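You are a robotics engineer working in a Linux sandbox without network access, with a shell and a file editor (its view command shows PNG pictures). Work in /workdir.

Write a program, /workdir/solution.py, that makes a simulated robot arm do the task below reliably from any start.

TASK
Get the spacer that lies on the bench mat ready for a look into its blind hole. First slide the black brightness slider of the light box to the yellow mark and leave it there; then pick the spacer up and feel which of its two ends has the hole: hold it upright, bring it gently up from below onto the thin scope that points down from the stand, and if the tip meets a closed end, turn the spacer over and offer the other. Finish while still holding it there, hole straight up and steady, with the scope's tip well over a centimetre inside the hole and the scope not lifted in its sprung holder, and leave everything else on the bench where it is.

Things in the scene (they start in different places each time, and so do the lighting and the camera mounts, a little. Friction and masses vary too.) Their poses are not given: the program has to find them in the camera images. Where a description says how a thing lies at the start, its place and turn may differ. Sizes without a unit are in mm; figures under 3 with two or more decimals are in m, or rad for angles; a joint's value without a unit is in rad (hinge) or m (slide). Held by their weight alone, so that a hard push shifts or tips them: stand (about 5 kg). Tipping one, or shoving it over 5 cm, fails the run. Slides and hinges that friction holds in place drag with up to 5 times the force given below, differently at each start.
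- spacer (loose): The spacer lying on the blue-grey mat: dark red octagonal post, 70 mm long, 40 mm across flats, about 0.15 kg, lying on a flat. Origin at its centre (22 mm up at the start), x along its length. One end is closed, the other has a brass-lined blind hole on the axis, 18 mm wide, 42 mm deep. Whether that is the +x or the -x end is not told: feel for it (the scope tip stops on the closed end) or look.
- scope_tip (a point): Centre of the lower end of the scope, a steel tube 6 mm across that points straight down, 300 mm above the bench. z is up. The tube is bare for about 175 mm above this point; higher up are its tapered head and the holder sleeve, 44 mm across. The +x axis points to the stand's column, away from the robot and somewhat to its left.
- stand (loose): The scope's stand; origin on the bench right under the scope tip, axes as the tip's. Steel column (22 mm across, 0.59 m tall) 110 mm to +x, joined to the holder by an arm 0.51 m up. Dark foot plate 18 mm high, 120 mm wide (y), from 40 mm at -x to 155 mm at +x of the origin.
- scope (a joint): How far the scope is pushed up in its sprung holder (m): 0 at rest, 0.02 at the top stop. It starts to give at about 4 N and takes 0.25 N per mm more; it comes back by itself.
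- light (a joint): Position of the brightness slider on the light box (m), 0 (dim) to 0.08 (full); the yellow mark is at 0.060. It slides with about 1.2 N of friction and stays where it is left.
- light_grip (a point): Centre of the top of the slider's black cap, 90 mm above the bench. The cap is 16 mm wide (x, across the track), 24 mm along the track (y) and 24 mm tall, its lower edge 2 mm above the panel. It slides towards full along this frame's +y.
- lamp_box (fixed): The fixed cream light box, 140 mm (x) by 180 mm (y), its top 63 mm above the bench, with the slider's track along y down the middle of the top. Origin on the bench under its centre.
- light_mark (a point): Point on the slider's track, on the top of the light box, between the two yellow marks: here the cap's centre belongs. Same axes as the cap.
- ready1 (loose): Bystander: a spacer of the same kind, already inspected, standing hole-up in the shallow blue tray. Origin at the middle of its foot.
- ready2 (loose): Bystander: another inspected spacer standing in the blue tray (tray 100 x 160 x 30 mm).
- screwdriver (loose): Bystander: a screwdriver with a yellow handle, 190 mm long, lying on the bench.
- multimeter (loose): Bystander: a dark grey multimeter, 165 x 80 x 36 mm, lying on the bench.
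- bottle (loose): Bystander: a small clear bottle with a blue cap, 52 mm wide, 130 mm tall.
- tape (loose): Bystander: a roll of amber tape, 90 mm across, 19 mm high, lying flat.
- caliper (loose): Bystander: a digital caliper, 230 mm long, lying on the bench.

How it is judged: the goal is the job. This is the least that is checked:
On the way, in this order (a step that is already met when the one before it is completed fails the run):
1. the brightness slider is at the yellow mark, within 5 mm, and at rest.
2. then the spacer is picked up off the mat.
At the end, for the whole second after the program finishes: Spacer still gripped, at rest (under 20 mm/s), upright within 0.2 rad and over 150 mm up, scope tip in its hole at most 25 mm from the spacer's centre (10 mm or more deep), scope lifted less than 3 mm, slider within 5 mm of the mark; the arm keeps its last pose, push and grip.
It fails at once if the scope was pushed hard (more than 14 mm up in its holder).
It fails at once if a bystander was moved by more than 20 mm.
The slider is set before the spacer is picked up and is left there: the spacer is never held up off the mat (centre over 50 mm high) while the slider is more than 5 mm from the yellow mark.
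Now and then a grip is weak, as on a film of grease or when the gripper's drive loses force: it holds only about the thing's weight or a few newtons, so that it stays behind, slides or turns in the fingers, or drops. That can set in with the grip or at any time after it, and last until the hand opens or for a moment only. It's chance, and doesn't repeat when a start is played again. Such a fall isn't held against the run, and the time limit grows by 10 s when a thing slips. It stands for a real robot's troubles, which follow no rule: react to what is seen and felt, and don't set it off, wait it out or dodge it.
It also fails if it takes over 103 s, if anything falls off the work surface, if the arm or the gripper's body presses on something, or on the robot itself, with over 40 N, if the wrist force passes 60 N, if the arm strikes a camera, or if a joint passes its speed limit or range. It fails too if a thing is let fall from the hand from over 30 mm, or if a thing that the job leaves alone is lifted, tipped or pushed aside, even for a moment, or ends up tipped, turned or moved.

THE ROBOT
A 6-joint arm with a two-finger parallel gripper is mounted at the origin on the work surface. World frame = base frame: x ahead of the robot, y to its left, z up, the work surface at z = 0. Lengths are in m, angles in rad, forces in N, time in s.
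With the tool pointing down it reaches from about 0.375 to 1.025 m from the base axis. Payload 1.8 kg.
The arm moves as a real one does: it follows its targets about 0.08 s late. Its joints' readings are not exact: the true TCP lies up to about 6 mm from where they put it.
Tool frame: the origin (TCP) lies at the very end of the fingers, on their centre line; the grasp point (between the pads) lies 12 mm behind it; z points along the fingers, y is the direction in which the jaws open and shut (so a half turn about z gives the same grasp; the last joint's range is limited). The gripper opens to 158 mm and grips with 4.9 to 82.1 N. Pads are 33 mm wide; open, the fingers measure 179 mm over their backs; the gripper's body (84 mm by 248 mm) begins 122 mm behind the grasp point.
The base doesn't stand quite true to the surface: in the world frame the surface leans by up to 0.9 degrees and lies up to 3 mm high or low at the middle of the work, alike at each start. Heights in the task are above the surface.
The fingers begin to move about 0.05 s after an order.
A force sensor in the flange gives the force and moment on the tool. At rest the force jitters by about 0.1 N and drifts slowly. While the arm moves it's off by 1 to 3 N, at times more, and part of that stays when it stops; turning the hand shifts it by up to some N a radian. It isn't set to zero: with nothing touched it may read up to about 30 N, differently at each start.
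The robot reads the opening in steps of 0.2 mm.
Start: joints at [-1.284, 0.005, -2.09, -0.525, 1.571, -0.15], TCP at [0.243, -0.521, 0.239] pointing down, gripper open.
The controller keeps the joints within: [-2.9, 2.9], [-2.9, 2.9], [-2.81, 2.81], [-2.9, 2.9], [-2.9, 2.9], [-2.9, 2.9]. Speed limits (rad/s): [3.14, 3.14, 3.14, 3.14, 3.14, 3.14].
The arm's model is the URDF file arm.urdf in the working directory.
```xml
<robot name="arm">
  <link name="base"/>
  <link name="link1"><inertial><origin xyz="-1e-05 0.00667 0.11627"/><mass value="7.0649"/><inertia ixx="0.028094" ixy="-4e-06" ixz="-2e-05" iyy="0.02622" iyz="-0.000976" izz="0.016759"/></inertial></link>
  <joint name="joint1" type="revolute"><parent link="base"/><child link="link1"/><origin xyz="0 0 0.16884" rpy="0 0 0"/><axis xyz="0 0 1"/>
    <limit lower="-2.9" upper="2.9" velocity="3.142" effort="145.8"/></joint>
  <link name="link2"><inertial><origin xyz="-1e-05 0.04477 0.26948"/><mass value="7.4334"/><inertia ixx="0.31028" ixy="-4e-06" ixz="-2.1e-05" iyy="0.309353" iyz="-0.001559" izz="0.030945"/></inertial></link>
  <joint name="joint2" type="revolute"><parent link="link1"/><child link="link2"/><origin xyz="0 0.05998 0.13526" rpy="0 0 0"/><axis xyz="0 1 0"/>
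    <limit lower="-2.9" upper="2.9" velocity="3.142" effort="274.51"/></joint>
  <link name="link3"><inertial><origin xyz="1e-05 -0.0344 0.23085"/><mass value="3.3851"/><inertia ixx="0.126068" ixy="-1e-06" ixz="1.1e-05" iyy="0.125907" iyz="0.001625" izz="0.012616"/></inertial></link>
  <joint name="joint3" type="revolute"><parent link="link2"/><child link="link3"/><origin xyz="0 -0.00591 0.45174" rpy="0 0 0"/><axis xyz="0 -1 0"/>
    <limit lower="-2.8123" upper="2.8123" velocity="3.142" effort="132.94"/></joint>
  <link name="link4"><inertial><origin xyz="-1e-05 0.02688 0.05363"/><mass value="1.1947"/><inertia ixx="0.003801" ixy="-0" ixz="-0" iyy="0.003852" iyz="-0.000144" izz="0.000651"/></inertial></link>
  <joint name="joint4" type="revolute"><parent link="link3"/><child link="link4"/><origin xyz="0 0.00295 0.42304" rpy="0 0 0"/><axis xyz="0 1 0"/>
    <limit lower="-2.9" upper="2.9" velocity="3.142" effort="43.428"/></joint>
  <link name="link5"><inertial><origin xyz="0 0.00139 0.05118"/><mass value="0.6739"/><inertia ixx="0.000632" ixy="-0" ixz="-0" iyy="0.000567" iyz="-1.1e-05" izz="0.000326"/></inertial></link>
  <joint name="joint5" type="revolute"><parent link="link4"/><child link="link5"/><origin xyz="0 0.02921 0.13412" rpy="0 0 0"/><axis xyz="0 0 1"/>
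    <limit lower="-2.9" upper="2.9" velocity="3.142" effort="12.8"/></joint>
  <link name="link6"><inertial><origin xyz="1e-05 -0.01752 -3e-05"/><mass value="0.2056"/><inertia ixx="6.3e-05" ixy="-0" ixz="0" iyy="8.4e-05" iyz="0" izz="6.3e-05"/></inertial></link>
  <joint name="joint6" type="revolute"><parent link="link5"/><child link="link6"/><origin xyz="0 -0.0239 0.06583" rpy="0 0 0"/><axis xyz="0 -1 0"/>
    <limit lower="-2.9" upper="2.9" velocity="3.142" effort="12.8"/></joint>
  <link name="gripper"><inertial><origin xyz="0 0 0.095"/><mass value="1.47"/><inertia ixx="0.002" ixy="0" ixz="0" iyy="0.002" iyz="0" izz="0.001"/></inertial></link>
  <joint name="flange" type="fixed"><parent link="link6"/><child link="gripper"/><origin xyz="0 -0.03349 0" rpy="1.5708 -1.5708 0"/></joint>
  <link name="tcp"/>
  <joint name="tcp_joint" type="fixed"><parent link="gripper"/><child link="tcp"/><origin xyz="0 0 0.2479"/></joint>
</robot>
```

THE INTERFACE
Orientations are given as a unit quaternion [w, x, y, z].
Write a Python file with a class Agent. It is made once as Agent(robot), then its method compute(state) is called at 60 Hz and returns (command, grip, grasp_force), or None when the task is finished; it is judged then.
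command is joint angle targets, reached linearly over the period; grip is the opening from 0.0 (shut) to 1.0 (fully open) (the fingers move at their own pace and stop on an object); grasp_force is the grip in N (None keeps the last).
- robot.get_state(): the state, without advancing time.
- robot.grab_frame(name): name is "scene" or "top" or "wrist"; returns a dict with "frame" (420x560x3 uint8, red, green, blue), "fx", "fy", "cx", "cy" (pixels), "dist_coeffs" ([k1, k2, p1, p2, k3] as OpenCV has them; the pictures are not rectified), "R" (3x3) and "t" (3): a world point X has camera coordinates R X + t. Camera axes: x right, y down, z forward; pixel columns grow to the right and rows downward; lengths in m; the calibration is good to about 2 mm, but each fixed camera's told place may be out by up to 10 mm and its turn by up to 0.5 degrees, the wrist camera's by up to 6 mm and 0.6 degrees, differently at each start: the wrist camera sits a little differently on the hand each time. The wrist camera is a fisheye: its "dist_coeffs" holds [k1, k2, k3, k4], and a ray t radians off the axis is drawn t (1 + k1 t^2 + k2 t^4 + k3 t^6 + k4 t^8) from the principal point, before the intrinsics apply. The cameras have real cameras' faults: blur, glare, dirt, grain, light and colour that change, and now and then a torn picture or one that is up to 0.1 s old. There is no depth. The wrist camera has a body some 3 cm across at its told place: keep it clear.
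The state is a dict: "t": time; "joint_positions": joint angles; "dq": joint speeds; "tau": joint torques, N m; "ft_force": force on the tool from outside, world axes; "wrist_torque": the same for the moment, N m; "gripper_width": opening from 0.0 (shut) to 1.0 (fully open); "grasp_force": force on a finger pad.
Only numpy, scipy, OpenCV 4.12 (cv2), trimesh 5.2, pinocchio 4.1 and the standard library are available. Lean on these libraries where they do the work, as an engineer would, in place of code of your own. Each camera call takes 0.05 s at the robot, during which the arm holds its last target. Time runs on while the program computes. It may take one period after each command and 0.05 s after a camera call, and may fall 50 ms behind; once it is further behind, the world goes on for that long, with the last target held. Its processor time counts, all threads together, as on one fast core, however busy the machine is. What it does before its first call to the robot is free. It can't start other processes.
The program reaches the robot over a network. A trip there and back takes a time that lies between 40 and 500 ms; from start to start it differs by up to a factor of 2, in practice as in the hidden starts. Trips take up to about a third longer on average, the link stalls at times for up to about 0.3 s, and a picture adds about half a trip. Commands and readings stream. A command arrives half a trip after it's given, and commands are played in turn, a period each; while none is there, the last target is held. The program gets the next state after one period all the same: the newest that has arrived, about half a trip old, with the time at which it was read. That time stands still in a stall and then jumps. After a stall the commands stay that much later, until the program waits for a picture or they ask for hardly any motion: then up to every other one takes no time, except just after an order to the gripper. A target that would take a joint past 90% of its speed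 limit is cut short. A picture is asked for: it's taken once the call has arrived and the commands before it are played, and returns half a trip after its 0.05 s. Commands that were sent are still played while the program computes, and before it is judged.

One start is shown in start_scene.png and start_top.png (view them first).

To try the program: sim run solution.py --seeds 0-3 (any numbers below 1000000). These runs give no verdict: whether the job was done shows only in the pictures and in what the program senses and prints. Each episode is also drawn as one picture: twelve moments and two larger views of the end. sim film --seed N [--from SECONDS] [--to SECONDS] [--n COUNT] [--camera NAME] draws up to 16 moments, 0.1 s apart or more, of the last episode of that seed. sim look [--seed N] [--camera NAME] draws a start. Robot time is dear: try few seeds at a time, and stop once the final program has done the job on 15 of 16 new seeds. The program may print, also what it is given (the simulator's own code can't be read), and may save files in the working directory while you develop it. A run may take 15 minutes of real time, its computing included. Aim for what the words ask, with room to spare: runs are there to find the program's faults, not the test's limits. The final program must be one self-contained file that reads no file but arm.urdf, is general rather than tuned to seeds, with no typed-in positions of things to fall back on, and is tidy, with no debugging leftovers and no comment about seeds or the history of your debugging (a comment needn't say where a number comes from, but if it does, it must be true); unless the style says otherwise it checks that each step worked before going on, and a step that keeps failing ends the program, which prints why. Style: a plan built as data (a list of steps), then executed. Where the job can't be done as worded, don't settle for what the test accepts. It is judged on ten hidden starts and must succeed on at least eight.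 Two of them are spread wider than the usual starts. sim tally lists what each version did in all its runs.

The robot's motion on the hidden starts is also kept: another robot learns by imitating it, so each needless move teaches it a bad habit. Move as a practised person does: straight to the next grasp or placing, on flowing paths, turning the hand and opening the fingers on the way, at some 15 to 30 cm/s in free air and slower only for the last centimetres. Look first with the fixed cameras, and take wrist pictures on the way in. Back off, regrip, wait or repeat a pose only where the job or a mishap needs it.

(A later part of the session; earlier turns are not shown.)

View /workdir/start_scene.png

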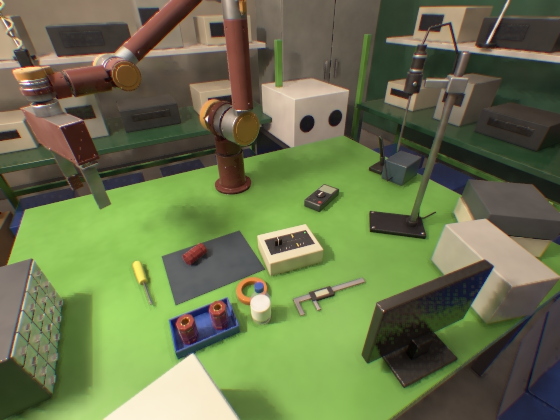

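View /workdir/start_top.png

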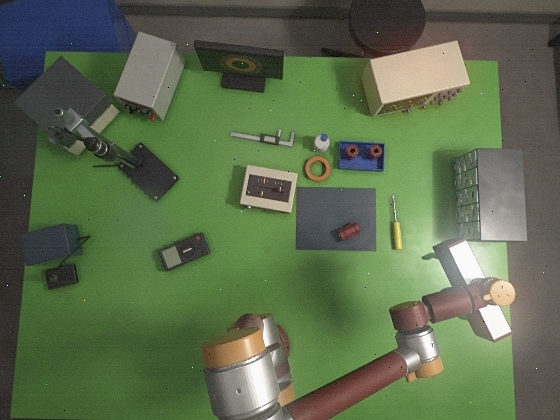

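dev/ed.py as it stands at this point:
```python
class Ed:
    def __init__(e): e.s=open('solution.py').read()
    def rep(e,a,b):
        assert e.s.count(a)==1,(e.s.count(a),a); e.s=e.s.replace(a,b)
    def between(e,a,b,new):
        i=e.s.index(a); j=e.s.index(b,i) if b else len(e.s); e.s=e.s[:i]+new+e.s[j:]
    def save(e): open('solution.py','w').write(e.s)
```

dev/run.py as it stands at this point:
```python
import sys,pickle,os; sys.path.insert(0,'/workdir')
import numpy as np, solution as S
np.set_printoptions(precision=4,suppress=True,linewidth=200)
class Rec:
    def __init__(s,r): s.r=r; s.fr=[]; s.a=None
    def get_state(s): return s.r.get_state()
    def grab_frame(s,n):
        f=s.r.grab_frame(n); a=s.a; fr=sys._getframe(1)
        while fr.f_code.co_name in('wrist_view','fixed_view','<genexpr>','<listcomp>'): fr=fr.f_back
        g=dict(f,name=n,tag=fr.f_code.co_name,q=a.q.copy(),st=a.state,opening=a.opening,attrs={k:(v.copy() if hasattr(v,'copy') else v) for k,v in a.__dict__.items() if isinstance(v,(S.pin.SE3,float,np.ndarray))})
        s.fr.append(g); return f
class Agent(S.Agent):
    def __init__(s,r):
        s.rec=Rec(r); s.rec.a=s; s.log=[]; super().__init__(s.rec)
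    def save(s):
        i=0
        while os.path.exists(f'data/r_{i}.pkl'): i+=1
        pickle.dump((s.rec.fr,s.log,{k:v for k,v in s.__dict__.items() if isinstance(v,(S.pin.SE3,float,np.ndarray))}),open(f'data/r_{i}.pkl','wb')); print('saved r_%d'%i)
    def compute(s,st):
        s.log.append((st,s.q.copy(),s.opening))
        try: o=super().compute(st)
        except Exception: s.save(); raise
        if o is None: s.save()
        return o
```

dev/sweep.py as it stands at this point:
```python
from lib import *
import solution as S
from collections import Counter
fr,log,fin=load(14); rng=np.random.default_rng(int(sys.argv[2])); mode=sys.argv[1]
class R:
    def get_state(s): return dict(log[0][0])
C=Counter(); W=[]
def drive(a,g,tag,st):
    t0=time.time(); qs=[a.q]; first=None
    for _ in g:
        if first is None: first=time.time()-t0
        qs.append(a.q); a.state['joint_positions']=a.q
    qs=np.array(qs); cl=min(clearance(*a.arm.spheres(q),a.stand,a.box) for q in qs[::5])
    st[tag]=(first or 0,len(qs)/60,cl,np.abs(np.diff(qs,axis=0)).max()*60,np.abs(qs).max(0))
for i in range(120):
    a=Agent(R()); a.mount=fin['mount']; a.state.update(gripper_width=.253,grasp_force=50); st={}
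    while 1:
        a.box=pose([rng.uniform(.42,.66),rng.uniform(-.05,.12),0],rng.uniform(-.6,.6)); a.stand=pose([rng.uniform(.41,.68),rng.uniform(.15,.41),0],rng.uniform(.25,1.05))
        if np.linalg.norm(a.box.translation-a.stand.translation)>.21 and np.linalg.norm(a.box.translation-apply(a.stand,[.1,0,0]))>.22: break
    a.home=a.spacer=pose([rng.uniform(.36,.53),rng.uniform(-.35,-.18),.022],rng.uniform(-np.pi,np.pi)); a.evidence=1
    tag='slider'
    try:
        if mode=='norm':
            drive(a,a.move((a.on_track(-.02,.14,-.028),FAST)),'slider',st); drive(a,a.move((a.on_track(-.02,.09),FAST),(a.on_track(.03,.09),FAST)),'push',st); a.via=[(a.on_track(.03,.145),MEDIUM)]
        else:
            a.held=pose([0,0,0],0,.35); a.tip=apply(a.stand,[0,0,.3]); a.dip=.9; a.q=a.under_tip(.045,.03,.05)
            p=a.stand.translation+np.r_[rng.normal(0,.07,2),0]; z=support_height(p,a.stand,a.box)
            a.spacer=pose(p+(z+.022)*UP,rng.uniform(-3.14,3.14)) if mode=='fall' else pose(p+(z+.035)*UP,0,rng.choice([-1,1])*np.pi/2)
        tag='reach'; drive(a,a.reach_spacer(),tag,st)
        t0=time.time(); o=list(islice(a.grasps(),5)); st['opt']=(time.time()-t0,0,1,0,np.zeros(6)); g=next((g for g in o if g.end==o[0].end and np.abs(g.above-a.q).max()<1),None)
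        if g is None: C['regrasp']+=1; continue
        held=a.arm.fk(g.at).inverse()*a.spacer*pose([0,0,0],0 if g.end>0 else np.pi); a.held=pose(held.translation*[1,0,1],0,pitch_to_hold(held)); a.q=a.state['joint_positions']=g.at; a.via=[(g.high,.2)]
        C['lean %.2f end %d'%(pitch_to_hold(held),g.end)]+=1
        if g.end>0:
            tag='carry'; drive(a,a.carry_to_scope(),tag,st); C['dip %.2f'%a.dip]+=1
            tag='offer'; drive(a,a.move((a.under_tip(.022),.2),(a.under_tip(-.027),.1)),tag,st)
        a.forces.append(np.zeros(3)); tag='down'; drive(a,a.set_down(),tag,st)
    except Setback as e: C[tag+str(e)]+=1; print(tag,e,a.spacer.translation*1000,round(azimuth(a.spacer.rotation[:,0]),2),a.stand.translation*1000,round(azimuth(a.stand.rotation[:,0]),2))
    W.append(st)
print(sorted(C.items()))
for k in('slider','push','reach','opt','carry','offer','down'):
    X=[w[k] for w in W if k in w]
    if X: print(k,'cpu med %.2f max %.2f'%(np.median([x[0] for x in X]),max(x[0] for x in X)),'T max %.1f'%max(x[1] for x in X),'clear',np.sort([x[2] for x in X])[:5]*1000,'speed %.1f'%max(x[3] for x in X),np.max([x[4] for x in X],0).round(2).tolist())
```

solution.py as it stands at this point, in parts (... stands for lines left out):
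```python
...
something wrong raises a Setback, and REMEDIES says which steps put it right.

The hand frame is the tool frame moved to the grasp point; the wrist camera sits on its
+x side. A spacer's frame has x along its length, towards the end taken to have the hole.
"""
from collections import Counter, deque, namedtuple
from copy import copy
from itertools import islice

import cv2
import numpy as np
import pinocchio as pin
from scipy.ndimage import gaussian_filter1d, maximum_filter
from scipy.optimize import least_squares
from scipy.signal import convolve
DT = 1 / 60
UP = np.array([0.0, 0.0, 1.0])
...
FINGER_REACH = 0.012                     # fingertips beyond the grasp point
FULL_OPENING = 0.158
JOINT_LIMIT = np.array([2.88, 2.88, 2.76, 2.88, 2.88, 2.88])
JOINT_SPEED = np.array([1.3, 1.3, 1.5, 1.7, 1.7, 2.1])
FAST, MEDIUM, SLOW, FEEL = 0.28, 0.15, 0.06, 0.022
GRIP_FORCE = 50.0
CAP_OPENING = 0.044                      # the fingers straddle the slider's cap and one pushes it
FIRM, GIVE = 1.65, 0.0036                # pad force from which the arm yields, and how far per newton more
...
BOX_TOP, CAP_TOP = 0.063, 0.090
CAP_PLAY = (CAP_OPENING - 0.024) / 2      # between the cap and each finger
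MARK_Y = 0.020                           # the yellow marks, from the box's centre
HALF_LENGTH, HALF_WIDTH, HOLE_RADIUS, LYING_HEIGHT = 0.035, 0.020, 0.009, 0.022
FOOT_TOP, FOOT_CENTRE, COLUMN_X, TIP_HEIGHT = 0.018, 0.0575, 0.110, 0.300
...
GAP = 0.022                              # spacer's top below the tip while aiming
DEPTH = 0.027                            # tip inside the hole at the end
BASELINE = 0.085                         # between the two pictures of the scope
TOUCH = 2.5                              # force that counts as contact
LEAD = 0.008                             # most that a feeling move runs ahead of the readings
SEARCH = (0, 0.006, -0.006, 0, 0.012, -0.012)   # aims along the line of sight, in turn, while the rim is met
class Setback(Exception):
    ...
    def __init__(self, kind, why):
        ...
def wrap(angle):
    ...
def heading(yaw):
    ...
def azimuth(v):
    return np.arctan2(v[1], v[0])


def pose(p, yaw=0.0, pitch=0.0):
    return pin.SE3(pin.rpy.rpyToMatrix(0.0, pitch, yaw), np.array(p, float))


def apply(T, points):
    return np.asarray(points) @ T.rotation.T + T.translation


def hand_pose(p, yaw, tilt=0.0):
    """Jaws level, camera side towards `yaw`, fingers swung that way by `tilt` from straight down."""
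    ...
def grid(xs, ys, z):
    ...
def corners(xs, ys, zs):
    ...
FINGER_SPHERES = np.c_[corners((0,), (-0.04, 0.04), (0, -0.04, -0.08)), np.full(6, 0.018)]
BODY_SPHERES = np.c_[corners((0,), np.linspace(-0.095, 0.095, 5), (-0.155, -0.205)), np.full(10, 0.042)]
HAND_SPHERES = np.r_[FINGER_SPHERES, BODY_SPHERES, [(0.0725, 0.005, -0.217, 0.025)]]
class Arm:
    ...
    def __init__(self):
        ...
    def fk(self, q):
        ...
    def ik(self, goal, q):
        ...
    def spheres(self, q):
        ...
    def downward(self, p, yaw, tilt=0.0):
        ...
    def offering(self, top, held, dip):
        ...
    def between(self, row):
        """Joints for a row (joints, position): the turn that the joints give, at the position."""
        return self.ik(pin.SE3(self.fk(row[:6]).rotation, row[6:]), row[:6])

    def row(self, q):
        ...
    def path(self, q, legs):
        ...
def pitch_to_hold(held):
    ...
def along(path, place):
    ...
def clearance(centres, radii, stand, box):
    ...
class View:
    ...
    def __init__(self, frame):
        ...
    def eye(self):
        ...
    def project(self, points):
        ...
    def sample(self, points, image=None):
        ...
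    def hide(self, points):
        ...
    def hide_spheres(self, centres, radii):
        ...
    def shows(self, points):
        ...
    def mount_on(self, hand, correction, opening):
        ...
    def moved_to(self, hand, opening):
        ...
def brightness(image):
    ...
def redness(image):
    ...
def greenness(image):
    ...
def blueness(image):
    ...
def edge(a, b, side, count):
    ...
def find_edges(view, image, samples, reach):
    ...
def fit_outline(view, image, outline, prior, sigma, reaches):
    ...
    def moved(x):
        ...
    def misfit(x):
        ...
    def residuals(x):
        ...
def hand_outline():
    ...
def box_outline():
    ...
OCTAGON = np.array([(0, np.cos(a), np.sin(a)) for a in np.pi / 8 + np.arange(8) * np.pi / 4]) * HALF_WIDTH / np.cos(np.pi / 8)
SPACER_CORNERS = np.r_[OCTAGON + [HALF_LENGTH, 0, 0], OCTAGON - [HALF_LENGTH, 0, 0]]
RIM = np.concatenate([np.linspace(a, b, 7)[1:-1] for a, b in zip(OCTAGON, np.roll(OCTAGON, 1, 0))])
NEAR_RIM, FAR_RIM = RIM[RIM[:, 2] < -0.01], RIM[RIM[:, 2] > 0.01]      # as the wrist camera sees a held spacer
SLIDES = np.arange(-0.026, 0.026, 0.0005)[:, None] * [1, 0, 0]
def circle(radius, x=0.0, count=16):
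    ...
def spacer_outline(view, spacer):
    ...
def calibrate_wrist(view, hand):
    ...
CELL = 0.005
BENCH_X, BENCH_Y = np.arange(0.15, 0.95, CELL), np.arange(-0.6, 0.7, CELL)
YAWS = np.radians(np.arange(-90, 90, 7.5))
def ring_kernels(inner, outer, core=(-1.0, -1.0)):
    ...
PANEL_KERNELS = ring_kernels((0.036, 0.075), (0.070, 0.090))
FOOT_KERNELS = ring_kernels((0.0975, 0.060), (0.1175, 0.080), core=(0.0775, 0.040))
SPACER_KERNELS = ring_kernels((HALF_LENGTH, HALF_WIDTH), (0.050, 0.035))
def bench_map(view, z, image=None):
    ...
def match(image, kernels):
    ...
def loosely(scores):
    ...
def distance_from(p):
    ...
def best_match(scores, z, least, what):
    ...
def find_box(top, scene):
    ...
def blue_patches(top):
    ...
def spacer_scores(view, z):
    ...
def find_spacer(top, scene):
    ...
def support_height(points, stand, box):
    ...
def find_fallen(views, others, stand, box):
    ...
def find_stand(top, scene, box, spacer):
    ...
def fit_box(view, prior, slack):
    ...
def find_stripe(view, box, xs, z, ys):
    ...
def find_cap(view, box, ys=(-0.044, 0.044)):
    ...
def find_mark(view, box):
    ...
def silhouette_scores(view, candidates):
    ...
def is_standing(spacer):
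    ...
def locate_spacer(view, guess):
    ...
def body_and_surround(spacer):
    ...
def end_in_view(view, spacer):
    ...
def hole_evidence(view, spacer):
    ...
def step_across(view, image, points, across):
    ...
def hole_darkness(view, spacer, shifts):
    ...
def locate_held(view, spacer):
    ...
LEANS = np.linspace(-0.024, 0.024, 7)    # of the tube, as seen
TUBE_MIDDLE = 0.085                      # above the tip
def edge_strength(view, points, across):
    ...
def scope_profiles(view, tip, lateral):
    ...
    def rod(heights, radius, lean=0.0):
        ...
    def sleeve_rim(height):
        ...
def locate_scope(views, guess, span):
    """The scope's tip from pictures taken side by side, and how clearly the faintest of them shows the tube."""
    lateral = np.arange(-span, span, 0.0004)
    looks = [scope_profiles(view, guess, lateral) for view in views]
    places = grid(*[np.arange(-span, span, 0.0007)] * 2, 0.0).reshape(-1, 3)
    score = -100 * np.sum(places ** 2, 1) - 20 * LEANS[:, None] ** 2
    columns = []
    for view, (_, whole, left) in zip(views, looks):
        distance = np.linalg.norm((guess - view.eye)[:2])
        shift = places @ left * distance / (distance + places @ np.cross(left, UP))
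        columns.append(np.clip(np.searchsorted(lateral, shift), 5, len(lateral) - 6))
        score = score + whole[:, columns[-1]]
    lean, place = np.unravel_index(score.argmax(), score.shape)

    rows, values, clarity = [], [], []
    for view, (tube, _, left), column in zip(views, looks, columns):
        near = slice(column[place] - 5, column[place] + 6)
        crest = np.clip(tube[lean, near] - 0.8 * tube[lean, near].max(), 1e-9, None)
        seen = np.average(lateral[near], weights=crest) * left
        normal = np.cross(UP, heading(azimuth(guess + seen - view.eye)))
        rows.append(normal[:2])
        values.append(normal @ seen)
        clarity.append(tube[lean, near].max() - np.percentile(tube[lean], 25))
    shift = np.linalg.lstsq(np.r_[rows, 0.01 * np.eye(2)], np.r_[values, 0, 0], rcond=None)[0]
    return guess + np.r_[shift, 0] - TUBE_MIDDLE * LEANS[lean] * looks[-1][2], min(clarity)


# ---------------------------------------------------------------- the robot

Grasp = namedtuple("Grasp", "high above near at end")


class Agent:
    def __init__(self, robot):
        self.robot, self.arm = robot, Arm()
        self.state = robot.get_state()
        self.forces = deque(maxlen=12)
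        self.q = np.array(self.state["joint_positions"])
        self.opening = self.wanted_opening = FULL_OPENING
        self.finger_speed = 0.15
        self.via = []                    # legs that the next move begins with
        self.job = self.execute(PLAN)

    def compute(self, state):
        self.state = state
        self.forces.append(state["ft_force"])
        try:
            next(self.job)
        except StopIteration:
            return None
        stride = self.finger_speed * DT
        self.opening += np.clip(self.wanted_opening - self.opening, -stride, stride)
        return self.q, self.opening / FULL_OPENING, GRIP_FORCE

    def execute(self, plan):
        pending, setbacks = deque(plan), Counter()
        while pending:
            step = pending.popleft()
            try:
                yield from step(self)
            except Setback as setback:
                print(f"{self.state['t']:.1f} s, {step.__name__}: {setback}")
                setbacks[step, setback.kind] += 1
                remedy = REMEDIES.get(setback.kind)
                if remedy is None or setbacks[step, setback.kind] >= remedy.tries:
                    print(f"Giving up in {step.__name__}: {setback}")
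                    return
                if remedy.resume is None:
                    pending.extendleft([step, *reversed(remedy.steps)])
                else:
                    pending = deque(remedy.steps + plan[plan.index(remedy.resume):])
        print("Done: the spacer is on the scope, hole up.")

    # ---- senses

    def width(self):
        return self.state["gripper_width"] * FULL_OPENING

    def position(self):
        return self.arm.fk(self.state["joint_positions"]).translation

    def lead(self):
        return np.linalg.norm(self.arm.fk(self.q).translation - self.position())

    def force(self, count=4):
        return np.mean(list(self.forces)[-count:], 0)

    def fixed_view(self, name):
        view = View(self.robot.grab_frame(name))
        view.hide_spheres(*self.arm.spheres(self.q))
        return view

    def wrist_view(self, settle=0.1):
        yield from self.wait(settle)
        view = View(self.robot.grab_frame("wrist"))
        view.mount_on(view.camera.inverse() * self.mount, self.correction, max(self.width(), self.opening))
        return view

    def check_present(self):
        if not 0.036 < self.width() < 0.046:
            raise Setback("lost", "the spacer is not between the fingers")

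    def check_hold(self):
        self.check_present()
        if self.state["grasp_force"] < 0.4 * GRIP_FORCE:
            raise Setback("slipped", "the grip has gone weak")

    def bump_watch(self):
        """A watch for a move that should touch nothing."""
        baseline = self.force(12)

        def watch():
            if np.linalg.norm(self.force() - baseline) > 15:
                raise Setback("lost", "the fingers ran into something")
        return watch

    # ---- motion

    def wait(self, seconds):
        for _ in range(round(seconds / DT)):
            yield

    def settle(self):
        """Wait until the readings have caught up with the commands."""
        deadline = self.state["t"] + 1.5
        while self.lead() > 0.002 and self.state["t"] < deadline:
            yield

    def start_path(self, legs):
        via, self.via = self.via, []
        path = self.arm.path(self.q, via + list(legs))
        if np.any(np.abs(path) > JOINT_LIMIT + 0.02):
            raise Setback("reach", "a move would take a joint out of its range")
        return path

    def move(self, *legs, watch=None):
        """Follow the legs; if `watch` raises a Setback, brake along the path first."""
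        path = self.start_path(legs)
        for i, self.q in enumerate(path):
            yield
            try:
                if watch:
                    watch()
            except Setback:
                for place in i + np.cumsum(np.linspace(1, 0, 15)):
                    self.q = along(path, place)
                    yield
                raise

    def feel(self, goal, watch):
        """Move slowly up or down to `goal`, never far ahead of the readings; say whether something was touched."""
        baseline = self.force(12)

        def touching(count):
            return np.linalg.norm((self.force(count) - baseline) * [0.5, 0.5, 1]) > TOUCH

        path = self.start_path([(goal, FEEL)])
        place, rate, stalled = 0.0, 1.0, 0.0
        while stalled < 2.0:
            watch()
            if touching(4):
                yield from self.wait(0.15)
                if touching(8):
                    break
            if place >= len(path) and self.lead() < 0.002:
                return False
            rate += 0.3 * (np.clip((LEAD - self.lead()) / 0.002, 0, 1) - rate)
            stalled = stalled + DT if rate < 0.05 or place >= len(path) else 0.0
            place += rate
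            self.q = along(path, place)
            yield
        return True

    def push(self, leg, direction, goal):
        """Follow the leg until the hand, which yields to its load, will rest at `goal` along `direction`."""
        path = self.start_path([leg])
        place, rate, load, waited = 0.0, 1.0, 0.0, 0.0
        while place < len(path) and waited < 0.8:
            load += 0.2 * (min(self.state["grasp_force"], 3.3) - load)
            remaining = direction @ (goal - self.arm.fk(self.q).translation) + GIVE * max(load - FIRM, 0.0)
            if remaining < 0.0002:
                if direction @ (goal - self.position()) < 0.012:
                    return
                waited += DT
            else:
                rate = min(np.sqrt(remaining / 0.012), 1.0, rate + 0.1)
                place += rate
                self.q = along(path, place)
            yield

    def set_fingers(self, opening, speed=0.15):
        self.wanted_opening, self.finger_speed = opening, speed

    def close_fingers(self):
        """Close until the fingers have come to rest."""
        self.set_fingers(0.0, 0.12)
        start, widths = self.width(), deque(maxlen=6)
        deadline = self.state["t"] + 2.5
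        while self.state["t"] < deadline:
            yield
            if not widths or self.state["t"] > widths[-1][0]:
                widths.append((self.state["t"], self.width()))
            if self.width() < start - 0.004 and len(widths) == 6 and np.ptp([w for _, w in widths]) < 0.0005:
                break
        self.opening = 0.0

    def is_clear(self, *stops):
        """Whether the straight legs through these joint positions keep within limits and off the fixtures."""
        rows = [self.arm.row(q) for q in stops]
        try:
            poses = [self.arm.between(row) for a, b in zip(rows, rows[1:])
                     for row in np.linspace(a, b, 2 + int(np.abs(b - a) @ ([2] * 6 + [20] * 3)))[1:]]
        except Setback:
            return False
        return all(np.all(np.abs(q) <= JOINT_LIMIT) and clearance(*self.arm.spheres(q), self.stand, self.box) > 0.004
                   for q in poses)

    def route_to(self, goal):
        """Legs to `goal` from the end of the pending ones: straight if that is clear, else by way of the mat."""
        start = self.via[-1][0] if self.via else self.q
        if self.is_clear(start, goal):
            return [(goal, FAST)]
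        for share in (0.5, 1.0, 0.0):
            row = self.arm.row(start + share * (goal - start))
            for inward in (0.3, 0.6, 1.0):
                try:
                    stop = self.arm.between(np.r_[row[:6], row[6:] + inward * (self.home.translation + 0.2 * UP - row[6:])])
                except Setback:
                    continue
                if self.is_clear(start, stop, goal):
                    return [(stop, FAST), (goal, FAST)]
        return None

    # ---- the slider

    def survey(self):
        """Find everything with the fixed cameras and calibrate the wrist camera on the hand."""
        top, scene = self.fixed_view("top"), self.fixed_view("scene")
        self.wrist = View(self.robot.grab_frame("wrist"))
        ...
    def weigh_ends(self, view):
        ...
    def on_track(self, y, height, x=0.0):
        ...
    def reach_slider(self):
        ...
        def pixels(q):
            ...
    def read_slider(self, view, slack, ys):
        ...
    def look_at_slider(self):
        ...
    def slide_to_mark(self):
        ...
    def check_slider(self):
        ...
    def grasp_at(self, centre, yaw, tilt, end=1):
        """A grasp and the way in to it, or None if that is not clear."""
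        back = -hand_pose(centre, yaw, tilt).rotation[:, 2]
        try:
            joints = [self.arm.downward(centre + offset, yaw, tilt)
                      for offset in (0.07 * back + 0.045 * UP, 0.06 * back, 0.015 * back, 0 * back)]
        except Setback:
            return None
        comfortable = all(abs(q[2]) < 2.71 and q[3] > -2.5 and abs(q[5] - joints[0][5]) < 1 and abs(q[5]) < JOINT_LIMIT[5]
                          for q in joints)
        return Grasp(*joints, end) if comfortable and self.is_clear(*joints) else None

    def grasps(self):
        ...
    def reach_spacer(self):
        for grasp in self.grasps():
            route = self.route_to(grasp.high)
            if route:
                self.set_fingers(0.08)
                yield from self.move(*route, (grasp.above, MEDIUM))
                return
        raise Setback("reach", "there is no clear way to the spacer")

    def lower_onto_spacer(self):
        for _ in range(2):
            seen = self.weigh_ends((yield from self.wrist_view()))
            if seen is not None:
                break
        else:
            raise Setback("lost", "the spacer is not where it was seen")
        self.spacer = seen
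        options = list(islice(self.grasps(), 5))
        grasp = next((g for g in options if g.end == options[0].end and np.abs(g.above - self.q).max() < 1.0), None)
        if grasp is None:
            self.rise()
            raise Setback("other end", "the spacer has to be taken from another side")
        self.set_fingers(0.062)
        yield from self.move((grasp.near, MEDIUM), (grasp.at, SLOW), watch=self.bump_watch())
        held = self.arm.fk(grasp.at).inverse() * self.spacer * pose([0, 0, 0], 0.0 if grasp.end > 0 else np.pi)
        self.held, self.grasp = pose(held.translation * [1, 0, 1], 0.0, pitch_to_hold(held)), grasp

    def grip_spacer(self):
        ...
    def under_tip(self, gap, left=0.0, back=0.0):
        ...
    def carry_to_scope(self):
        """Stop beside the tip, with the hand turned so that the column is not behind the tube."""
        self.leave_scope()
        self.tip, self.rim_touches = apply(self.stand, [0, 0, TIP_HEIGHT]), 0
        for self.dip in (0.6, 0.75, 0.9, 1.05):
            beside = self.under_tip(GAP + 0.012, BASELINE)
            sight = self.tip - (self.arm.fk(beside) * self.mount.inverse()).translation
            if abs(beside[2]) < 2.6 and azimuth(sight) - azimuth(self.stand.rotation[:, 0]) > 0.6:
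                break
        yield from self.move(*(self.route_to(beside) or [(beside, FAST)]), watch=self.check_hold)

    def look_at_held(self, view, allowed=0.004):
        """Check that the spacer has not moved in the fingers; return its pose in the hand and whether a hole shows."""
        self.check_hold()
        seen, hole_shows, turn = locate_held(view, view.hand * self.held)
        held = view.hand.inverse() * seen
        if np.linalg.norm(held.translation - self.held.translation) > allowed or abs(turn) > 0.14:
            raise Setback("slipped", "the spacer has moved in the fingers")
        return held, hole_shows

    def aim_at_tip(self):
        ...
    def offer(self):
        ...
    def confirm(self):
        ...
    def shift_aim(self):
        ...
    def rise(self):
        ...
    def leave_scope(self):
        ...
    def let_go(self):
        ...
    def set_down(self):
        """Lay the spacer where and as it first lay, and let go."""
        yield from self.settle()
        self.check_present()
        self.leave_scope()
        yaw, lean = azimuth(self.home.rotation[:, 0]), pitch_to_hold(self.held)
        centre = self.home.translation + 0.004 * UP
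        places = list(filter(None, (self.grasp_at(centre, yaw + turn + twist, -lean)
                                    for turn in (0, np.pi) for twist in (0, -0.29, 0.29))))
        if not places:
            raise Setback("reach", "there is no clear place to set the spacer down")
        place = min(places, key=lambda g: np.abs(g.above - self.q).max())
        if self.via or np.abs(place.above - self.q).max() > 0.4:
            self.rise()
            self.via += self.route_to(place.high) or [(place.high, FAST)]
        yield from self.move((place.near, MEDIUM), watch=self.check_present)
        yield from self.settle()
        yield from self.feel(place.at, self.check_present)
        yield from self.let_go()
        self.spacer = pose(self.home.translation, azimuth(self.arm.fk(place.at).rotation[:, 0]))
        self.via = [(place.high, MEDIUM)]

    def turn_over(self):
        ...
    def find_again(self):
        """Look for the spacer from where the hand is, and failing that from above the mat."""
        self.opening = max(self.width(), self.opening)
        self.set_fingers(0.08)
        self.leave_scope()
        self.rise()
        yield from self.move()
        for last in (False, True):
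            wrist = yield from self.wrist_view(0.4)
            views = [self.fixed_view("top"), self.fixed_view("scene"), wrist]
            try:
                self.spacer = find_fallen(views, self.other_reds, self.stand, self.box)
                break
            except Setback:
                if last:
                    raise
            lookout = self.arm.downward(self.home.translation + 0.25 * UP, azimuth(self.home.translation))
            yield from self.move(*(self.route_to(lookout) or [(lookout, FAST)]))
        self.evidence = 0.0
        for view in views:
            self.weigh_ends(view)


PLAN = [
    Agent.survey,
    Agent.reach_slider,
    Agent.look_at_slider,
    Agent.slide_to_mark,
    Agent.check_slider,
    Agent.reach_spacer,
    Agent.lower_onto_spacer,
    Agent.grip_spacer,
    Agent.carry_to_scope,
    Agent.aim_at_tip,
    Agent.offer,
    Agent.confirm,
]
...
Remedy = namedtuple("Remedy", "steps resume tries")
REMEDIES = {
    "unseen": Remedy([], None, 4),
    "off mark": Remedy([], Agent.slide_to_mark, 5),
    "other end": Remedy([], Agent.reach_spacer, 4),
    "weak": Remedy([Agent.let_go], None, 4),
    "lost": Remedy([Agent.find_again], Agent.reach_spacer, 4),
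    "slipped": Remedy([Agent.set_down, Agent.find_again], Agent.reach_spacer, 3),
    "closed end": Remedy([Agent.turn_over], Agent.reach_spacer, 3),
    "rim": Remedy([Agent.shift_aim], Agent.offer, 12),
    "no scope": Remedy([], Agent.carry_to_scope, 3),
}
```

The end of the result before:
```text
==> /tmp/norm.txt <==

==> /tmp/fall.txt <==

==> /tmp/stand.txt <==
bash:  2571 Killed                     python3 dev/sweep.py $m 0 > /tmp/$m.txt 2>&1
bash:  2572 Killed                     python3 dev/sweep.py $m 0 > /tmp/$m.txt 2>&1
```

```bash
cd /workdir; pkill -f sweep.py; sed -i "s/qs.append(a.q); a.state\['joint_positions'\]=a.q/qs.append(a.q); a.state['joint_positions']=a.q; a.state['t']+=1\/60/" dev/sweep.py
for m in norm fall stand; do timeout 600 python3 dev/sweep.py $m 0 > /tmp/$m.txt 2>&1 & done; wait; tail -n 22 /tmp/norm.txt /tmp/fall.txt /tmp/stand.txt
```

```text
==> /tmp/norm.txt <==
carry a move would take a joint out of its range [ 365.8 -327.3   22. ] 2.09 [436.3 376.9   0. ] 1.02
[('carrya move would take a joint out of its range', 1), ('dip 0.60', 69), ('dip 0.75', 18), ('dip 0.90', 17), ('dip 1.05', 15), ('lean 0.13 end 1', 4), ('lean 0.20 end 1', 6), ('lean 0.28 end 1', 6), ('lean 0.35 end 1', 104)]
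slider cpu med 0.01 max 0.01 T max 3.0 clear [ 99.  103.6 105.1 107.1 110.9] speed 0.8 [1.28, 0.46, 2.65, 0.87, 1.57, 0.82]
push cpu med 0.00 max 0.00 T max 0.9 clear [49.7 55.4 55.8 57.6 59.5] speed 1.0 [0.35, 0.44, 2.64, 1.08, 1.57, 0.82]
reach cpu med 0.01 max 0.02 T max 3.0 clear [49.5 55.3 55.7 57.6 59.4] speed 2.2 [1.09, 0.49, 2.71, 1.89, 1.92, 2.85]
opt cpu med 0.01 max 0.04 T max 0.0 clear [1000 1000 1000 1000 1000] speed 0.0 [0.0, 0.0, 0.0, 0.0, 0.0, 0.0]
carry cpu med 0.02 max 0.03 T max 3.7 clear [37.6 38.6 38.9 40.6 41.1] speed 2.4 [1.08, 0.7, 2.71, 2.09, 2.82, 2.86]
offer cpu med 0.00 max 0.00 T max 1.4 clear [19.8 19.8 19.8 19.8 19.8] speed 0.8 [0.62, 0.72, 2.59, 0.84, 2.83, 2.75]
down cpu med 0.03 max 0.04 T max 8.0 clear [19.8 19.8 19.8 19.8 19.8] speed 2.0 [0.86, 0.74, 2.7, 2.02, 2.83, 2.87]

==> /tmp/fall.txt <==
reach there is no clear way to the spacer [364.6 436.5  22. ] -2.72 [417.7 337.    0. ] 0.26
reach there is no clear way to the spacer [513. 395.  40.] 0.79 [487.8 302.4   0. ] 0.69
reach there is no clear way to the spacer [498.2 317.1  40. ] -2.88 [472.7 344.7   0. ] 0.76
reach there is no clear way to the spacer [461.1 406.4  22. ] -0.08 [471.9 330.8   0. ] 0.81
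reach there is no clear way to the spacer [543.8 204.8  40. ] -2.4 [416.8 198.1   0. ] 0.44
reach there is no clear way to the spacer [592.6 259.   40. ] 2.1 [544.2 198.7   0. ] 0.96
reach there is no clear way to the spacer [625.2 379.3  40. ] 1.14 [587.7 256.9   0. ] 0.97
reach there is no clear way to the spacer [406.9 370.2  40. ] -2.83 [413.5 365.2   0. ] 0.65
reach there is no clear way to the spacer [677.3 404.7  40. ] 0.29 [675.  346.7   0. ] 0.73
reach there is no clear way to the spacer [703.6 253.1  40. ] 1.43 [624.5 189.4   0. ] 0.52
reach there is no clear way to the spacer [380.1 221.5  22. ] 0.79 [443.7 247.1   0. ] 0.44
reach there is no clear way to the spacer [719.2 300.4  40. ] -1.02 [646.  274.1   0. ] 0.28
reach there is no clear way to the spacer [637.  338.3  40. ] -2.83 [602.3 236.6   0. ] 0.99
reach there is no clear way to the spacer [683.7 269.5  40. ] 0.2 [642.3 250.9   0. ] 0.73
reach there is no clear way to the spacer [514.3 284.6  40. ] -0.2 [506.4 221.4   0. ] 0.83
[('dip 0.60', 36), ('dip 0.75', 7), ('dip 0.90', 9), ('dip 1.05', 15), ('lean 0.13 end 1', 6), ('lean 0.20 end -1', 11), ('lean 0.20 end 1', 4), ('lean 0.28 end 1', 2), ('lean 0.35 end 1', 44), ('lean 0.50 end -1', 10), ('lean 0.55 end 1', 4), ('lean 0.75 end 1', 7), ('reachthere is no clear way to the spacer', 15), ('regrasp', 17)]
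reach cpu med 0.04 max 1.79 T max 4.2 clear [4.4 4.5 4.9 5.  5.2] speed 3.2 [1.14, 0.97, 2.74, 2.48, 2.56, 2.85]
opt cpu med 0.02 max 0.05 T max 0.0 clear [1000 1000 1000 1000 1000] speed 0.0 [0.0, 0.0, 0.0, 0.0, 0.0, 0.0]
carry cpu med 0.02 max 0.05 T max 4.5 clear [-46.6 -43.9 -43.9 -42.4 -33.7] speed 2.5 [0.95, 1.03, 2.69, 2.28, 2.82, 2.86]
offer cpu med 0.00 max 0.00 T max 1.4 clear [ 9.1 19.8 19.8 19.8 19.8] speed 0.8 [0.52, 0.74, 2.55, 0.81, 2.83, 2.75]
down cpu med 0.02 max 0.04 T max 7.8 clear [ 6.3  7.1  7.4  9.1 10.5] speed 2.1 [1.14, 0.95, 2.76, 2.06, 2.83, 2.86]

==> /tmp/stand.txt <==
reach there is no clear way to the spacer [542.8 426.6  53. ] 0.0 [483.4 297.1   0. ] 0.77
reach there is no clear way to the spacer [520.4 326.4  53. ] 0.0 [479.3 229.8   0. ] 0.7
[('dip 0.60', 49), ('dip 0.75', 3), ('lean 0.77 end -1', 66), ('lean 0.77 end 1', 51), ('lean 0.92 end 1', 1), ('reachthere is no clear way to the spacer', 2)]
reach cpu med 0.01 max 0.11 T max 4.1 clear [ 5.6  6.1  6.4  7.6 10.7] speed 2.4 [0.68, 0.95, 2.73, 2.46, 2.56, 2.56]
opt cpu med 0.01 max 0.02 T max 0.0 clear [1000 1000 1000 1000 1000] speed 0.0 [0.0, 0.0, 0.0, 0.0, 0.0, 0.0]
carry cpu med 0.01 max 0.05 T max 3.8 clear [-42.7  -2.5   0.2   4.9   5.4] speed 2.3 [0.9, 1.07, 2.69, 2.32, 2.37, 2.82]
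offer cpu med 0.00 max 0.00 T max 1.4 clear [-44.7 -15.8 -15.2 -14.4  -8.4] speed 0.8 [0.33, 0.71, 2.21, 0.71, 2.14, 2.82]
down cpu med 0.03 max 0.04 T max 7.9 clear [-34.2 -15.3 -14.9 -14.2  -8.4] speed 2.4 [1.12, 1.05, 2.75, 2.43, 2.37, 2.82]
```

```bash
cd /workdir; cat > dev/p10.py <<'E'
from ed import Ed
e=Ed()
e.rep("        return self.ik(pin.SE3(self.fk(row[:6]).rotation, row[6:]), row[:6])\n","""        q = self.ik(pin.SE3(self.fk(row[:6]).rotation, row[6:]), row[:6])
        return np.r_[q[:5], np.clip(q[5], -JOINT_LIMIT[5], JOINT_LIMIT[5])]
""")
e.between("    def is_clear","    # ---- the slider",'''    def is_clear(self, *stops):
        """Whether the straight legs through these rows keep within limits and off the fixtures."""
        poses = (self.arm.between(row) for a, b in zip(stops, stops[1:])
                 for row in np.linspace(b, a, 1 + int(np.abs(b - a) @ ([2] * 6 + [20] * 3)), endpoint=False))
        try:
            return all(np.all(np.abs(q) <= JOINT_LIMIT) and clearance(*self.arm.spheres(q), self.stand, self.box) > 0.004
                       for q in poses)
        except Setback:
            return False

    def route_to(self, goal):
        """Legs to `goal` from the end of the pending ones: straight, else by an open spot; None if none is clear."""
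        start, end = self.arm.row(self.via[-1][0] if self.via else self.q), self.arm.row(goal)
        spots = [apply(self.stand, 0.2 * heading(a) + 0.2 * UP) for a in (-2.2, -1.5, 3.0, 2.2)] + [self.home.translation + 0.2 * UP]
        detours = [[np.r_[start[:6] + share * (end - start)[:6], spot] for share in shares]
                   for shares in ((0.5,), (1,), (0,), (0, 1)) for spot in spots]
        for stops in [[]] + detours:
            if self.is_clear(start, *stops, end):
                return [(self.arm.between(stop), FAST) for stop in stops] + [(goal, FAST)]
        return None

    def need_route_to(self, goal, what):
        route = self.route_to(goal)
        if route is None:
            raise Setback("reach", f"there is no clear way to {what}")
        return route

''')
e.rep("self.is_clear(*joints)","self.is_clear(*map(self.arm.row, joints))")
e.rep("            if route:\n                self.set_fingers(0.08)","            if route:\n                self.grasp = grasp\n                self.set_fingers(0.08)")
e.between("        options = list(islice","            self.rise()",'''        wrong_end = self.evidence < 0 and self.grasp.end > 0 and not is_standing(seen)
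        grasp = None if wrong_end else next((g for g in self.grasps() if np.abs(g.above - self.q).max() < 0.7), None)
        if grasp is None:
''')
e.rep("from itertools import islice\n","")
e.between("        for self.dip in (0.6","    def look_at_held",'''        choices = []
        for self.dip in (0.6, 0.75, 0.9, 1.05, 0.3, 0.0):
            stops = [self.under_tip(GAP + 0.012, BASELINE), self.under_tip(GAP), self.under_tip(-DEPTH)]
            sight = self.tip - (self.arm.fk(stops[0]) * self.mount.inverse()).translation
            if abs(stops[0][2]) < 2.65 and self.is_clear(self.arm.row(stops[0]), self.arm.row(stops[1])) and self.fits_scope(stops[2]):
                choices.append((min(azimuth(sight) - azimuth(self.stand.rotation[:, 0]), 0.6), self.dip, stops[0]))
        if not choices:
            raise Setback("reach", "the hand does not fit under the scope")
        _, self.dip, beside = max(choices, key=lambda choice: choice[0])
        yield from self.move(*self.need_route_to(beside, "the scope"), watch=self.check_hold)

''')
e.rep("self.is_clear(self.arm.row(stops[0]), self.arm.row(stops[1])) and self.fits_scope(stops[2])","self.is_clear(*map(self.arm.row, stops[:1] + stops))")
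e.rep("self.via += self.route_to(place.high) or [(place.high, FAST)]",'self.via += self.need_route_to(place.high, "the mat")')
e.rep("self.move(*(self.route_to(lookout) or [(lookout, FAST)]))",'self.move(*self.need_route_to(lookout, "the mat"))')
e.save()
E
python3 dev/p10.py; sed -i "s/o=list(islice(a.grasps(),5)); st\['opt'\]=(time.time()-t0,0,1,0,np.zeros(6)); g=next.*/g=next((g for g in a.grasps() if np.abs(g.above-a.q).max()<.7),None); st['opt']=(time.time()-t0,0,1,0,np.zeros(6))/" dev/sweep.py
for m in norm fall stand; do timeout 900 python3 dev/sweep.py $m 0 > /tmp/$m.txt 2>&1 & done; timeout 900 python3 dev/sweep.py norm 1 > /tmp/n2.txt 2>&1; wait; tail -n 22 /tmp/norm.txt /tmp/n2.txt /tmp/fall.txt /tmp/stand.txt
```

```text
==> /tmp/norm.txt <==
[('dip 0.60', 74), ('dip 0.75', 14), ('dip 0.90', 16), ('dip 1.05', 16), ('lean 0.13 end 1', 4), ('lean 0.20 end 1', 6), ('lean 0.28 end 1', 6), ('lean 0.35 end 1', 104)]
slider cpu med 0.01 max 0.01 T max 3.0 clear [ 99.  103.6 105.1 107.1 110.9] speed 0.8 [1.28, 0.46, 2.65, 0.87, 1.57, 0.82]
push cpu med 0.00 max 0.00 T max 0.9 clear [49.7 55.4 55.8 57.6 59.5] speed 1.0 [0.35, 0.44, 2.64, 1.08, 1.57, 0.82]
reach cpu med 0.01 max 0.02 T max 3.0 clear [49.5 55.3 55.7 57.6 59.4] speed 2.2 [1.09, 0.49, 2.71, 1.89, 1.92, 2.85]
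opt cpu med 0.00 max 0.01 T max 0.0 clear [1000 1000 1000 1000 1000] speed 0.0 [0.0, 0.0, 0.0, 0.0, 0.0, 0.0]
carry cpu med 0.03 max 0.04 T max 3.7 clear [37.6 38.6 38.9 40.6 41.1] speed 2.4 [1.08, 0.7, 2.71, 2.09, 2.82, 2.88]
offer cpu med 0.00 max 0.00 T max 1.4 clear [19.8 19.8 19.8 19.8 19.8] speed 0.8 [0.62, 0.72, 2.64, 0.84, 2.83, 2.75]
down cpu med 0.03 max 0.03 T max 8.0 clear [19.8 19.8 19.8 19.8 19.8] speed 2.0 [0.86, 0.74, 2.7, 2.02, 2.83, 2.87]

==> /tmp/n2.txt <==
carry a pose is out of the arm's reach [ 451.3 -273.3   22. ] 2.87 [422.4 195.5   0. ] 0.4
carry a pose is out of the arm's reach [ 374.3 -296.8   22. ] -1.54 [416.9 193.7   0. ] 0.85
carry a pose is out of the arm's reach [ 448.  -328.1   22. ] 0.16 [428.7 173.4   0. ] 0.92
[("carrya pose is out of the arm's reach", 3), ('dip 0.60', 63), ('dip 0.75', 14), ('dip 0.90', 14), ('dip 1.05', 26), ('lean 0.20 end 1', 2), ('lean 0.28 end 1', 6), ('lean 0.35 end 1', 112)]
slider cpu med 0.01 max 0.01 T max 3.1 clear [ 93.5  94.9  95.5  97.8 104.1] speed 0.8 [1.28, 0.42, 2.65, 0.87, 1.57, 0.9]
push cpu med 0.00 max 0.00 T max 0.9 clear [49.  51.  51.3 65.  67.7] speed 0.9 [0.38, 0.47, 2.65, 1.08, 1.57, 0.9]
reach cpu med 0.01 max 0.02 T max 3.1 clear [48.8 51.  51.3 64.8 67.6] speed 2.2 [1.13, 0.5, 2.7, 1.89, 1.92, 2.84]
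opt cpu med 0.00 max 0.01 T max 0.0 clear [1000 1000 1000 1000 1000] speed 0.0 [0.0, 0.0, 0.0, 0.0, 0.0, 0.0]
carry cpu med 0.03 max 0.04 T max 3.6 clear [37.6 37.6 37.7 38.7 39.7] speed 2.4 [1.12, 0.7, 2.7, 2.08, 2.8, 2.85]
offer cpu med 0.00 max 0.01 T max 1.4 clear [19.8 19.8 19.8 19.8 19.8] speed 1.0 [0.47, 0.89, 2.63, 0.99, 2.8, 2.75]
down cpu med 0.03 max 0.03 T max 7.8 clear [19.8 19.8 19.8 19.8 19.8] speed 2.2 [0.8, 0.91, 2.7, 1.98, 2.8, 2.75]

==> /tmp/fall.txt <==
reach there is no clear way to the spacer [513. 395.  40.] 0.79 [487.8 302.4   0. ] 0.69
carry a pose is out of the arm's reach [677.5 317.3  40. ] -0.15 [675.1 369.4   0. ] 0.59
carry there is no clear way to the scope [378.3 383.   22. ] 1.75 [456.7 302.5   0. ] 1.02
carry there is no clear way to the scope [319.6 300.9  22. ] 2.09 [413.3 275.6   0. ] 0.4
reach there is no clear way to the spacer [543.8 204.8  40. ] -2.4 [416.8 198.1   0. ] 0.44
reach there is no clear way to the spacer [592.6 259.   40. ] 2.1 [544.2 198.7   0. ] 0.96
reach there is no clear way to the spacer [625.2 379.3  40. ] 1.14 [587.7 256.9   0. ] 0.97
carry there is no clear way to the scope [521.  235.6  22. ] 1.52 [594.  254.6   0. ] 0.64
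carry there is no clear way to the scope [390.  388.8  22. ] 1.89 [480.  376.2   0. ] 0.51
reach there is no clear way to the spacer [703.6 253.1  40. ] 1.43 [624.5 189.4   0. ] 0.52
reach there is no clear way to the spacer [380.1 221.5  22. ] 0.79 [443.7 247.1   0. ] 0.44
reach there is no clear way to the spacer [719.2 300.4  40. ] -1.02 [646.  274.1   0. ] 0.28
carry there is no clear way to the scope [451.  346.5  40. ] 2.95 [431.3 333.9   0. ] 0.97
carry there is no clear way to the scope [514.7 465.5  22. ] -0.36 [588.  387.5   0. ] 0.9
[("carrya pose is out of the arm's reach", 1), ('carrythere is no clear way to the scope', 6), ('dip 0.60', 39), ('dip 0.75', 9), ('dip 0.90', 10), ('dip 1.05', 12), ('lean 0.13 end 1', 7), ('lean 0.20 end -1', 22), ('lean 0.20 end 1', 4), ('lean 0.28 end 1', 2), ('lean 0.35 end 1', 52), ('lean 0.50 end -1', 14), ('lean 0.55 end 1', 5), ('lean 0.75 end 1', 7), ('reachthere is no clear way to the spacer', 7)]
reach cpu med 0.04 max 0.55 T max 6.2 clear [-11.1 -10.6 -10.1  -2.5  -2.3] speed 2.6 [0.92, 0.97, 2.75, 2.29, 2.63, 2.88]
opt cpu med 0.01 max 0.04 T max 0.0 clear [1000 1000 1000 1000 1000] speed 0.0 [0.0, 0.0, 0.0, 0.0, 0.0, 0.0]
carry cpu med 0.03 max 0.08 T max 6.4 clear [-10.8  -3.8  -2.6  -1.2   1.9] speed 2.4 [0.95, 1.03, 2.75, 2.28, 2.82, 2.88]
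offer cpu med 0.00 max 0.00 T max 1.4 clear [ 9.1 19.8 19.8 19.8 19.8] speed 0.8 [0.52, 0.74, 2.58, 0.81, 2.83, 2.75]
down cpu med 0.03 max 0.03 T max 7.8 clear [6.  6.3 6.7 7.1 7.1] speed 2.1 [1.16, 0.95, 2.76, 1.96, 2.83, 2.86]

==> /tmp/stand.txt <==
carry a pose is out of the arm's reach [704.1 265.1  35. ] 0.0 [672.3 383.4   0. ] 1.02
reach there is no clear way to the spacer [542.8 426.6  53. ] 0.0 [483.4 297.1   0. ] 0.77
[("carrya pose is out of the arm's reach", 1), ('dip 0.30', 8), ('dip 0.60', 40), ('dip 0.75', 3), ('lean 0.77 end -1', 67), ('lean 0.77 end 1', 51), ('lean 0.92 end 1', 1), ('reachthere is no clear way to the spacer', 1)]
reach cpu med 0.01 max 0.07 T max 2.7 clear [4.1 5.6 6.1 6.4 7.6] speed 2.4 [0.91, 0.95, 2.69, 2.46, 2.56, 2.56]
opt cpu med 0.00 max 0.01 T max 0.0 clear [1000 1000 1000 1000 1000] speed 0.0 [0.0, 0.0, 0.0, 0.0, 0.0, 0.0]
carry cpu med 0.02 max 0.04 T max 2.8 clear [-4.1  0.2  4.9  5.7  6.2] speed 2.3 [0.91, 1.07, 2.69, 2.32, 2.37, 2.82]
offer cpu med 0.00 max 0.00 T max 1.4 clear [ 8.   9.2  9.5 10.2 14.8] speed 0.7 [0.33, 0.71, 2.39, 0.71, 2.33, 2.82]
down cpu med 0.03 max 0.04 T max 7.9 clear [4.4 5.2 5.2 5.2 5.2] speed 2.4 [1.12, 1.05, 2.75, 2.43, 2.37, 2.82]
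```

```bash
cd /workdir; cat > dev/p11.py <<'E'
from ed import Ed
e=Ed()
e.rep("""            stops = [self.under_tip(GAP + 0.012, BASELINE), self.under_tip(GAP), self.under_tip(-DEPTH)]
""","""            try:
                stops = [self.under_tip(GAP + 0.012, BASELINE), self.under_tip(GAP), self.under_tip(-DEPTH)]
            except Setback:
                continue
""")
e.rep("[(self.arm.between(stop), FAST) for stop in stops] + [(goal, FAST)]","[(q, MEDIUM if stops else FAST) for q in [*map(self.arm.between, stops), goal]]")
e.rep("if abs(stops[0][2]) < 2.65 and self","if abs(stops[0][2]) < 2.68 and self")
e.rep("def apply(T, points):","def apply(T, points):")
e.save()
E
python3 dev/p11.py; for i in 1 2 3; do timeout 900 python3 dev/sweep.py norm $i > /tmp/n$i.txt 2>&1 & done; wait; grep -hE "^\[|^carry|^reach" /tmp/n[123].txt | cut -c1-220; sim run dev/run.py --seeds 20-25
```

```text
[('dip 0.60', 63), ('dip 0.75', 14), ('dip 0.90', 15), ('dip 1.05', 28), ('lean 0.20 end 1', 2), ('lean 0.28 end 1', 6), ('lean 0.35 end 1', 112)]
reach cpu med 0.01 max 0.02 T max 3.1 clear [48.8 51.  51.3 64.8 67.6] speed 2.2 [1.13, 0.5, 2.7, 1.89, 1.92, 2.84]
carry cpu med 0.04 max 0.04 T max 3.6 clear [37.6 37.6 37.7 38.7 39.7] speed 2.4 [1.12, 0.7, 2.7, 2.08, 2.8, 2.85]
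[('dip 0.60', 69), ('dip 0.75', 8), ('dip 0.90', 21), ('dip 1.05', 20), ('lean 0.13 end 1', 2), ('lean 0.20 end -1', 2), ('lean 0.28 end 1', 4), ('lean 0.35 end 1', 112)]
reach cpu med 0.01 max 0.04 T max 3.2 clear [43.3 43.7 48.  58.8 65.2] speed 2.2 [1.13, 0.5, 2.71, 1.88, 1.92, 2.87]
carry cpu med 0.03 max 0.04 T max 3.7 clear [37.8 37.9 38.3 38.5 39. ] speed 2.4 [1.12, 0.71, 2.7, 2.07, 2.82, 2.88]
[('dip 0.60', 54), ('dip 0.75', 13), ('dip 0.90', 19), ('dip 1.05', 33), ('lean 0.13 end 1', 2), ('lean 0.20 end -1', 1), ('lean 0.20 end 1', 5), ('lean 0.28 end 1', 1), ('lean 0.35 end 1', 111)]
reach cpu med 0.01 max 0.03 T max 3.0 clear [42.4 44.5 49.3 59.7 60. ] speed 2.2 [1.09, 0.5, 2.71, 1.87, 1.92, 2.87]
carry cpu med 0.03 max 0.04 T max 3.7 clear [37.6 37.6 39.  40.3 41.4] speed 2.3 [1.08, 0.69, 2.71, 2.04, 2.82, 2.88]
seed 20: ran (20.85 s, 0.47 s of it while the program computed)
  peaks (forces smoothed over 0.04 s; joint_speed as a share of its limit): {'wrist_N': 5.62, 'joint_speed': 0.61}
  printed:
    The slider is 0.0 mm from the mark.
    Done: the spacer is on the scope, hole up.
    saved r_20
seed 21: ran (28.94 s, 0.68 s of it while the program computed)
  peaks (forces smoothed over 0.04 s; joint_speed as a share of its limit): {'wrist_N': 19.38, 'joint_speed': 0.39}
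  printed:
    The slider is 0.9 mm from the mark.
    11.9 s, carry_to_scope: the grip has gone weak
    Done: the spacer is on the scope, hole up.
    saved r_22
seed 22: ran (20.72 s, 0.46 s of it while the program computed)
  peaks (forces smoothed over 0.04 s; joint_speed as a share of its limit): {'wrist_N': 4.6, 'joint_speed': 0.69}
  printed:
    The slider is 0.1 mm from the mark.
    Done: the spacer is on the scope, hole up.
    saved r_19
seed 23: ran (28.56 s, 0.71 s of it while the program computed)
  peaks (forces smoothed over 0.04 s; joint_speed as a share of its limit): {'wrist_N': 7.63, 'joint_speed': 0.69}
  printed:
    The slider is 0.7 mm from the mark.
    11.0 s, carry_to_scope: the grip has gone weak
    13.7 s, set_down: the spacer is not between the fingers
    Done: the spacer is on the scope, hole up.
    saved r_21
seed 24: ran (22.49 s, 0.47 s of it while the program computed)
  peaks (forces smoothed over 0.04 s; joint_speed as a share of its limit): {'wrist_N': 4.22, 'joint_speed': 0.51}
  printed:
    The slider is 1.3 mm from the mark.
    Done: the spacer is on the scope, hole up.
    saved r_23
seed 25: ran (47.72 s, 0.91 s of it while the program computed)
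  peaks (forces smoothed over 0.04 s; joint_speed as a share of its limit): {'wrist_N': 13.47, 'joint_speed': 0.45}
  printed:
    The slider is 0.1 mm from the mark.
    16.5 s, offer: the grip has gone weak
    28.7 s, carry_to_scope: the grip has gone weak
    Done: the spacer is on the scope, hole up.
    saved r_24
seed 20 drawn, picture: /workdir/pics/film_39_20.png
seed 21 drawn, picture: /workdir/pics/film_39_21.png
seed 22 drawn, picture: /workdir/pics/film_39_22.png
seed 23 drawn, picture: /workdir/pics/film_39_23.png
seed 24 drawn, picture: /workdir/pics/film_39_24.png
seed 25 drawn, picture: /workdir/pics/film_39_25.png
6 run
```

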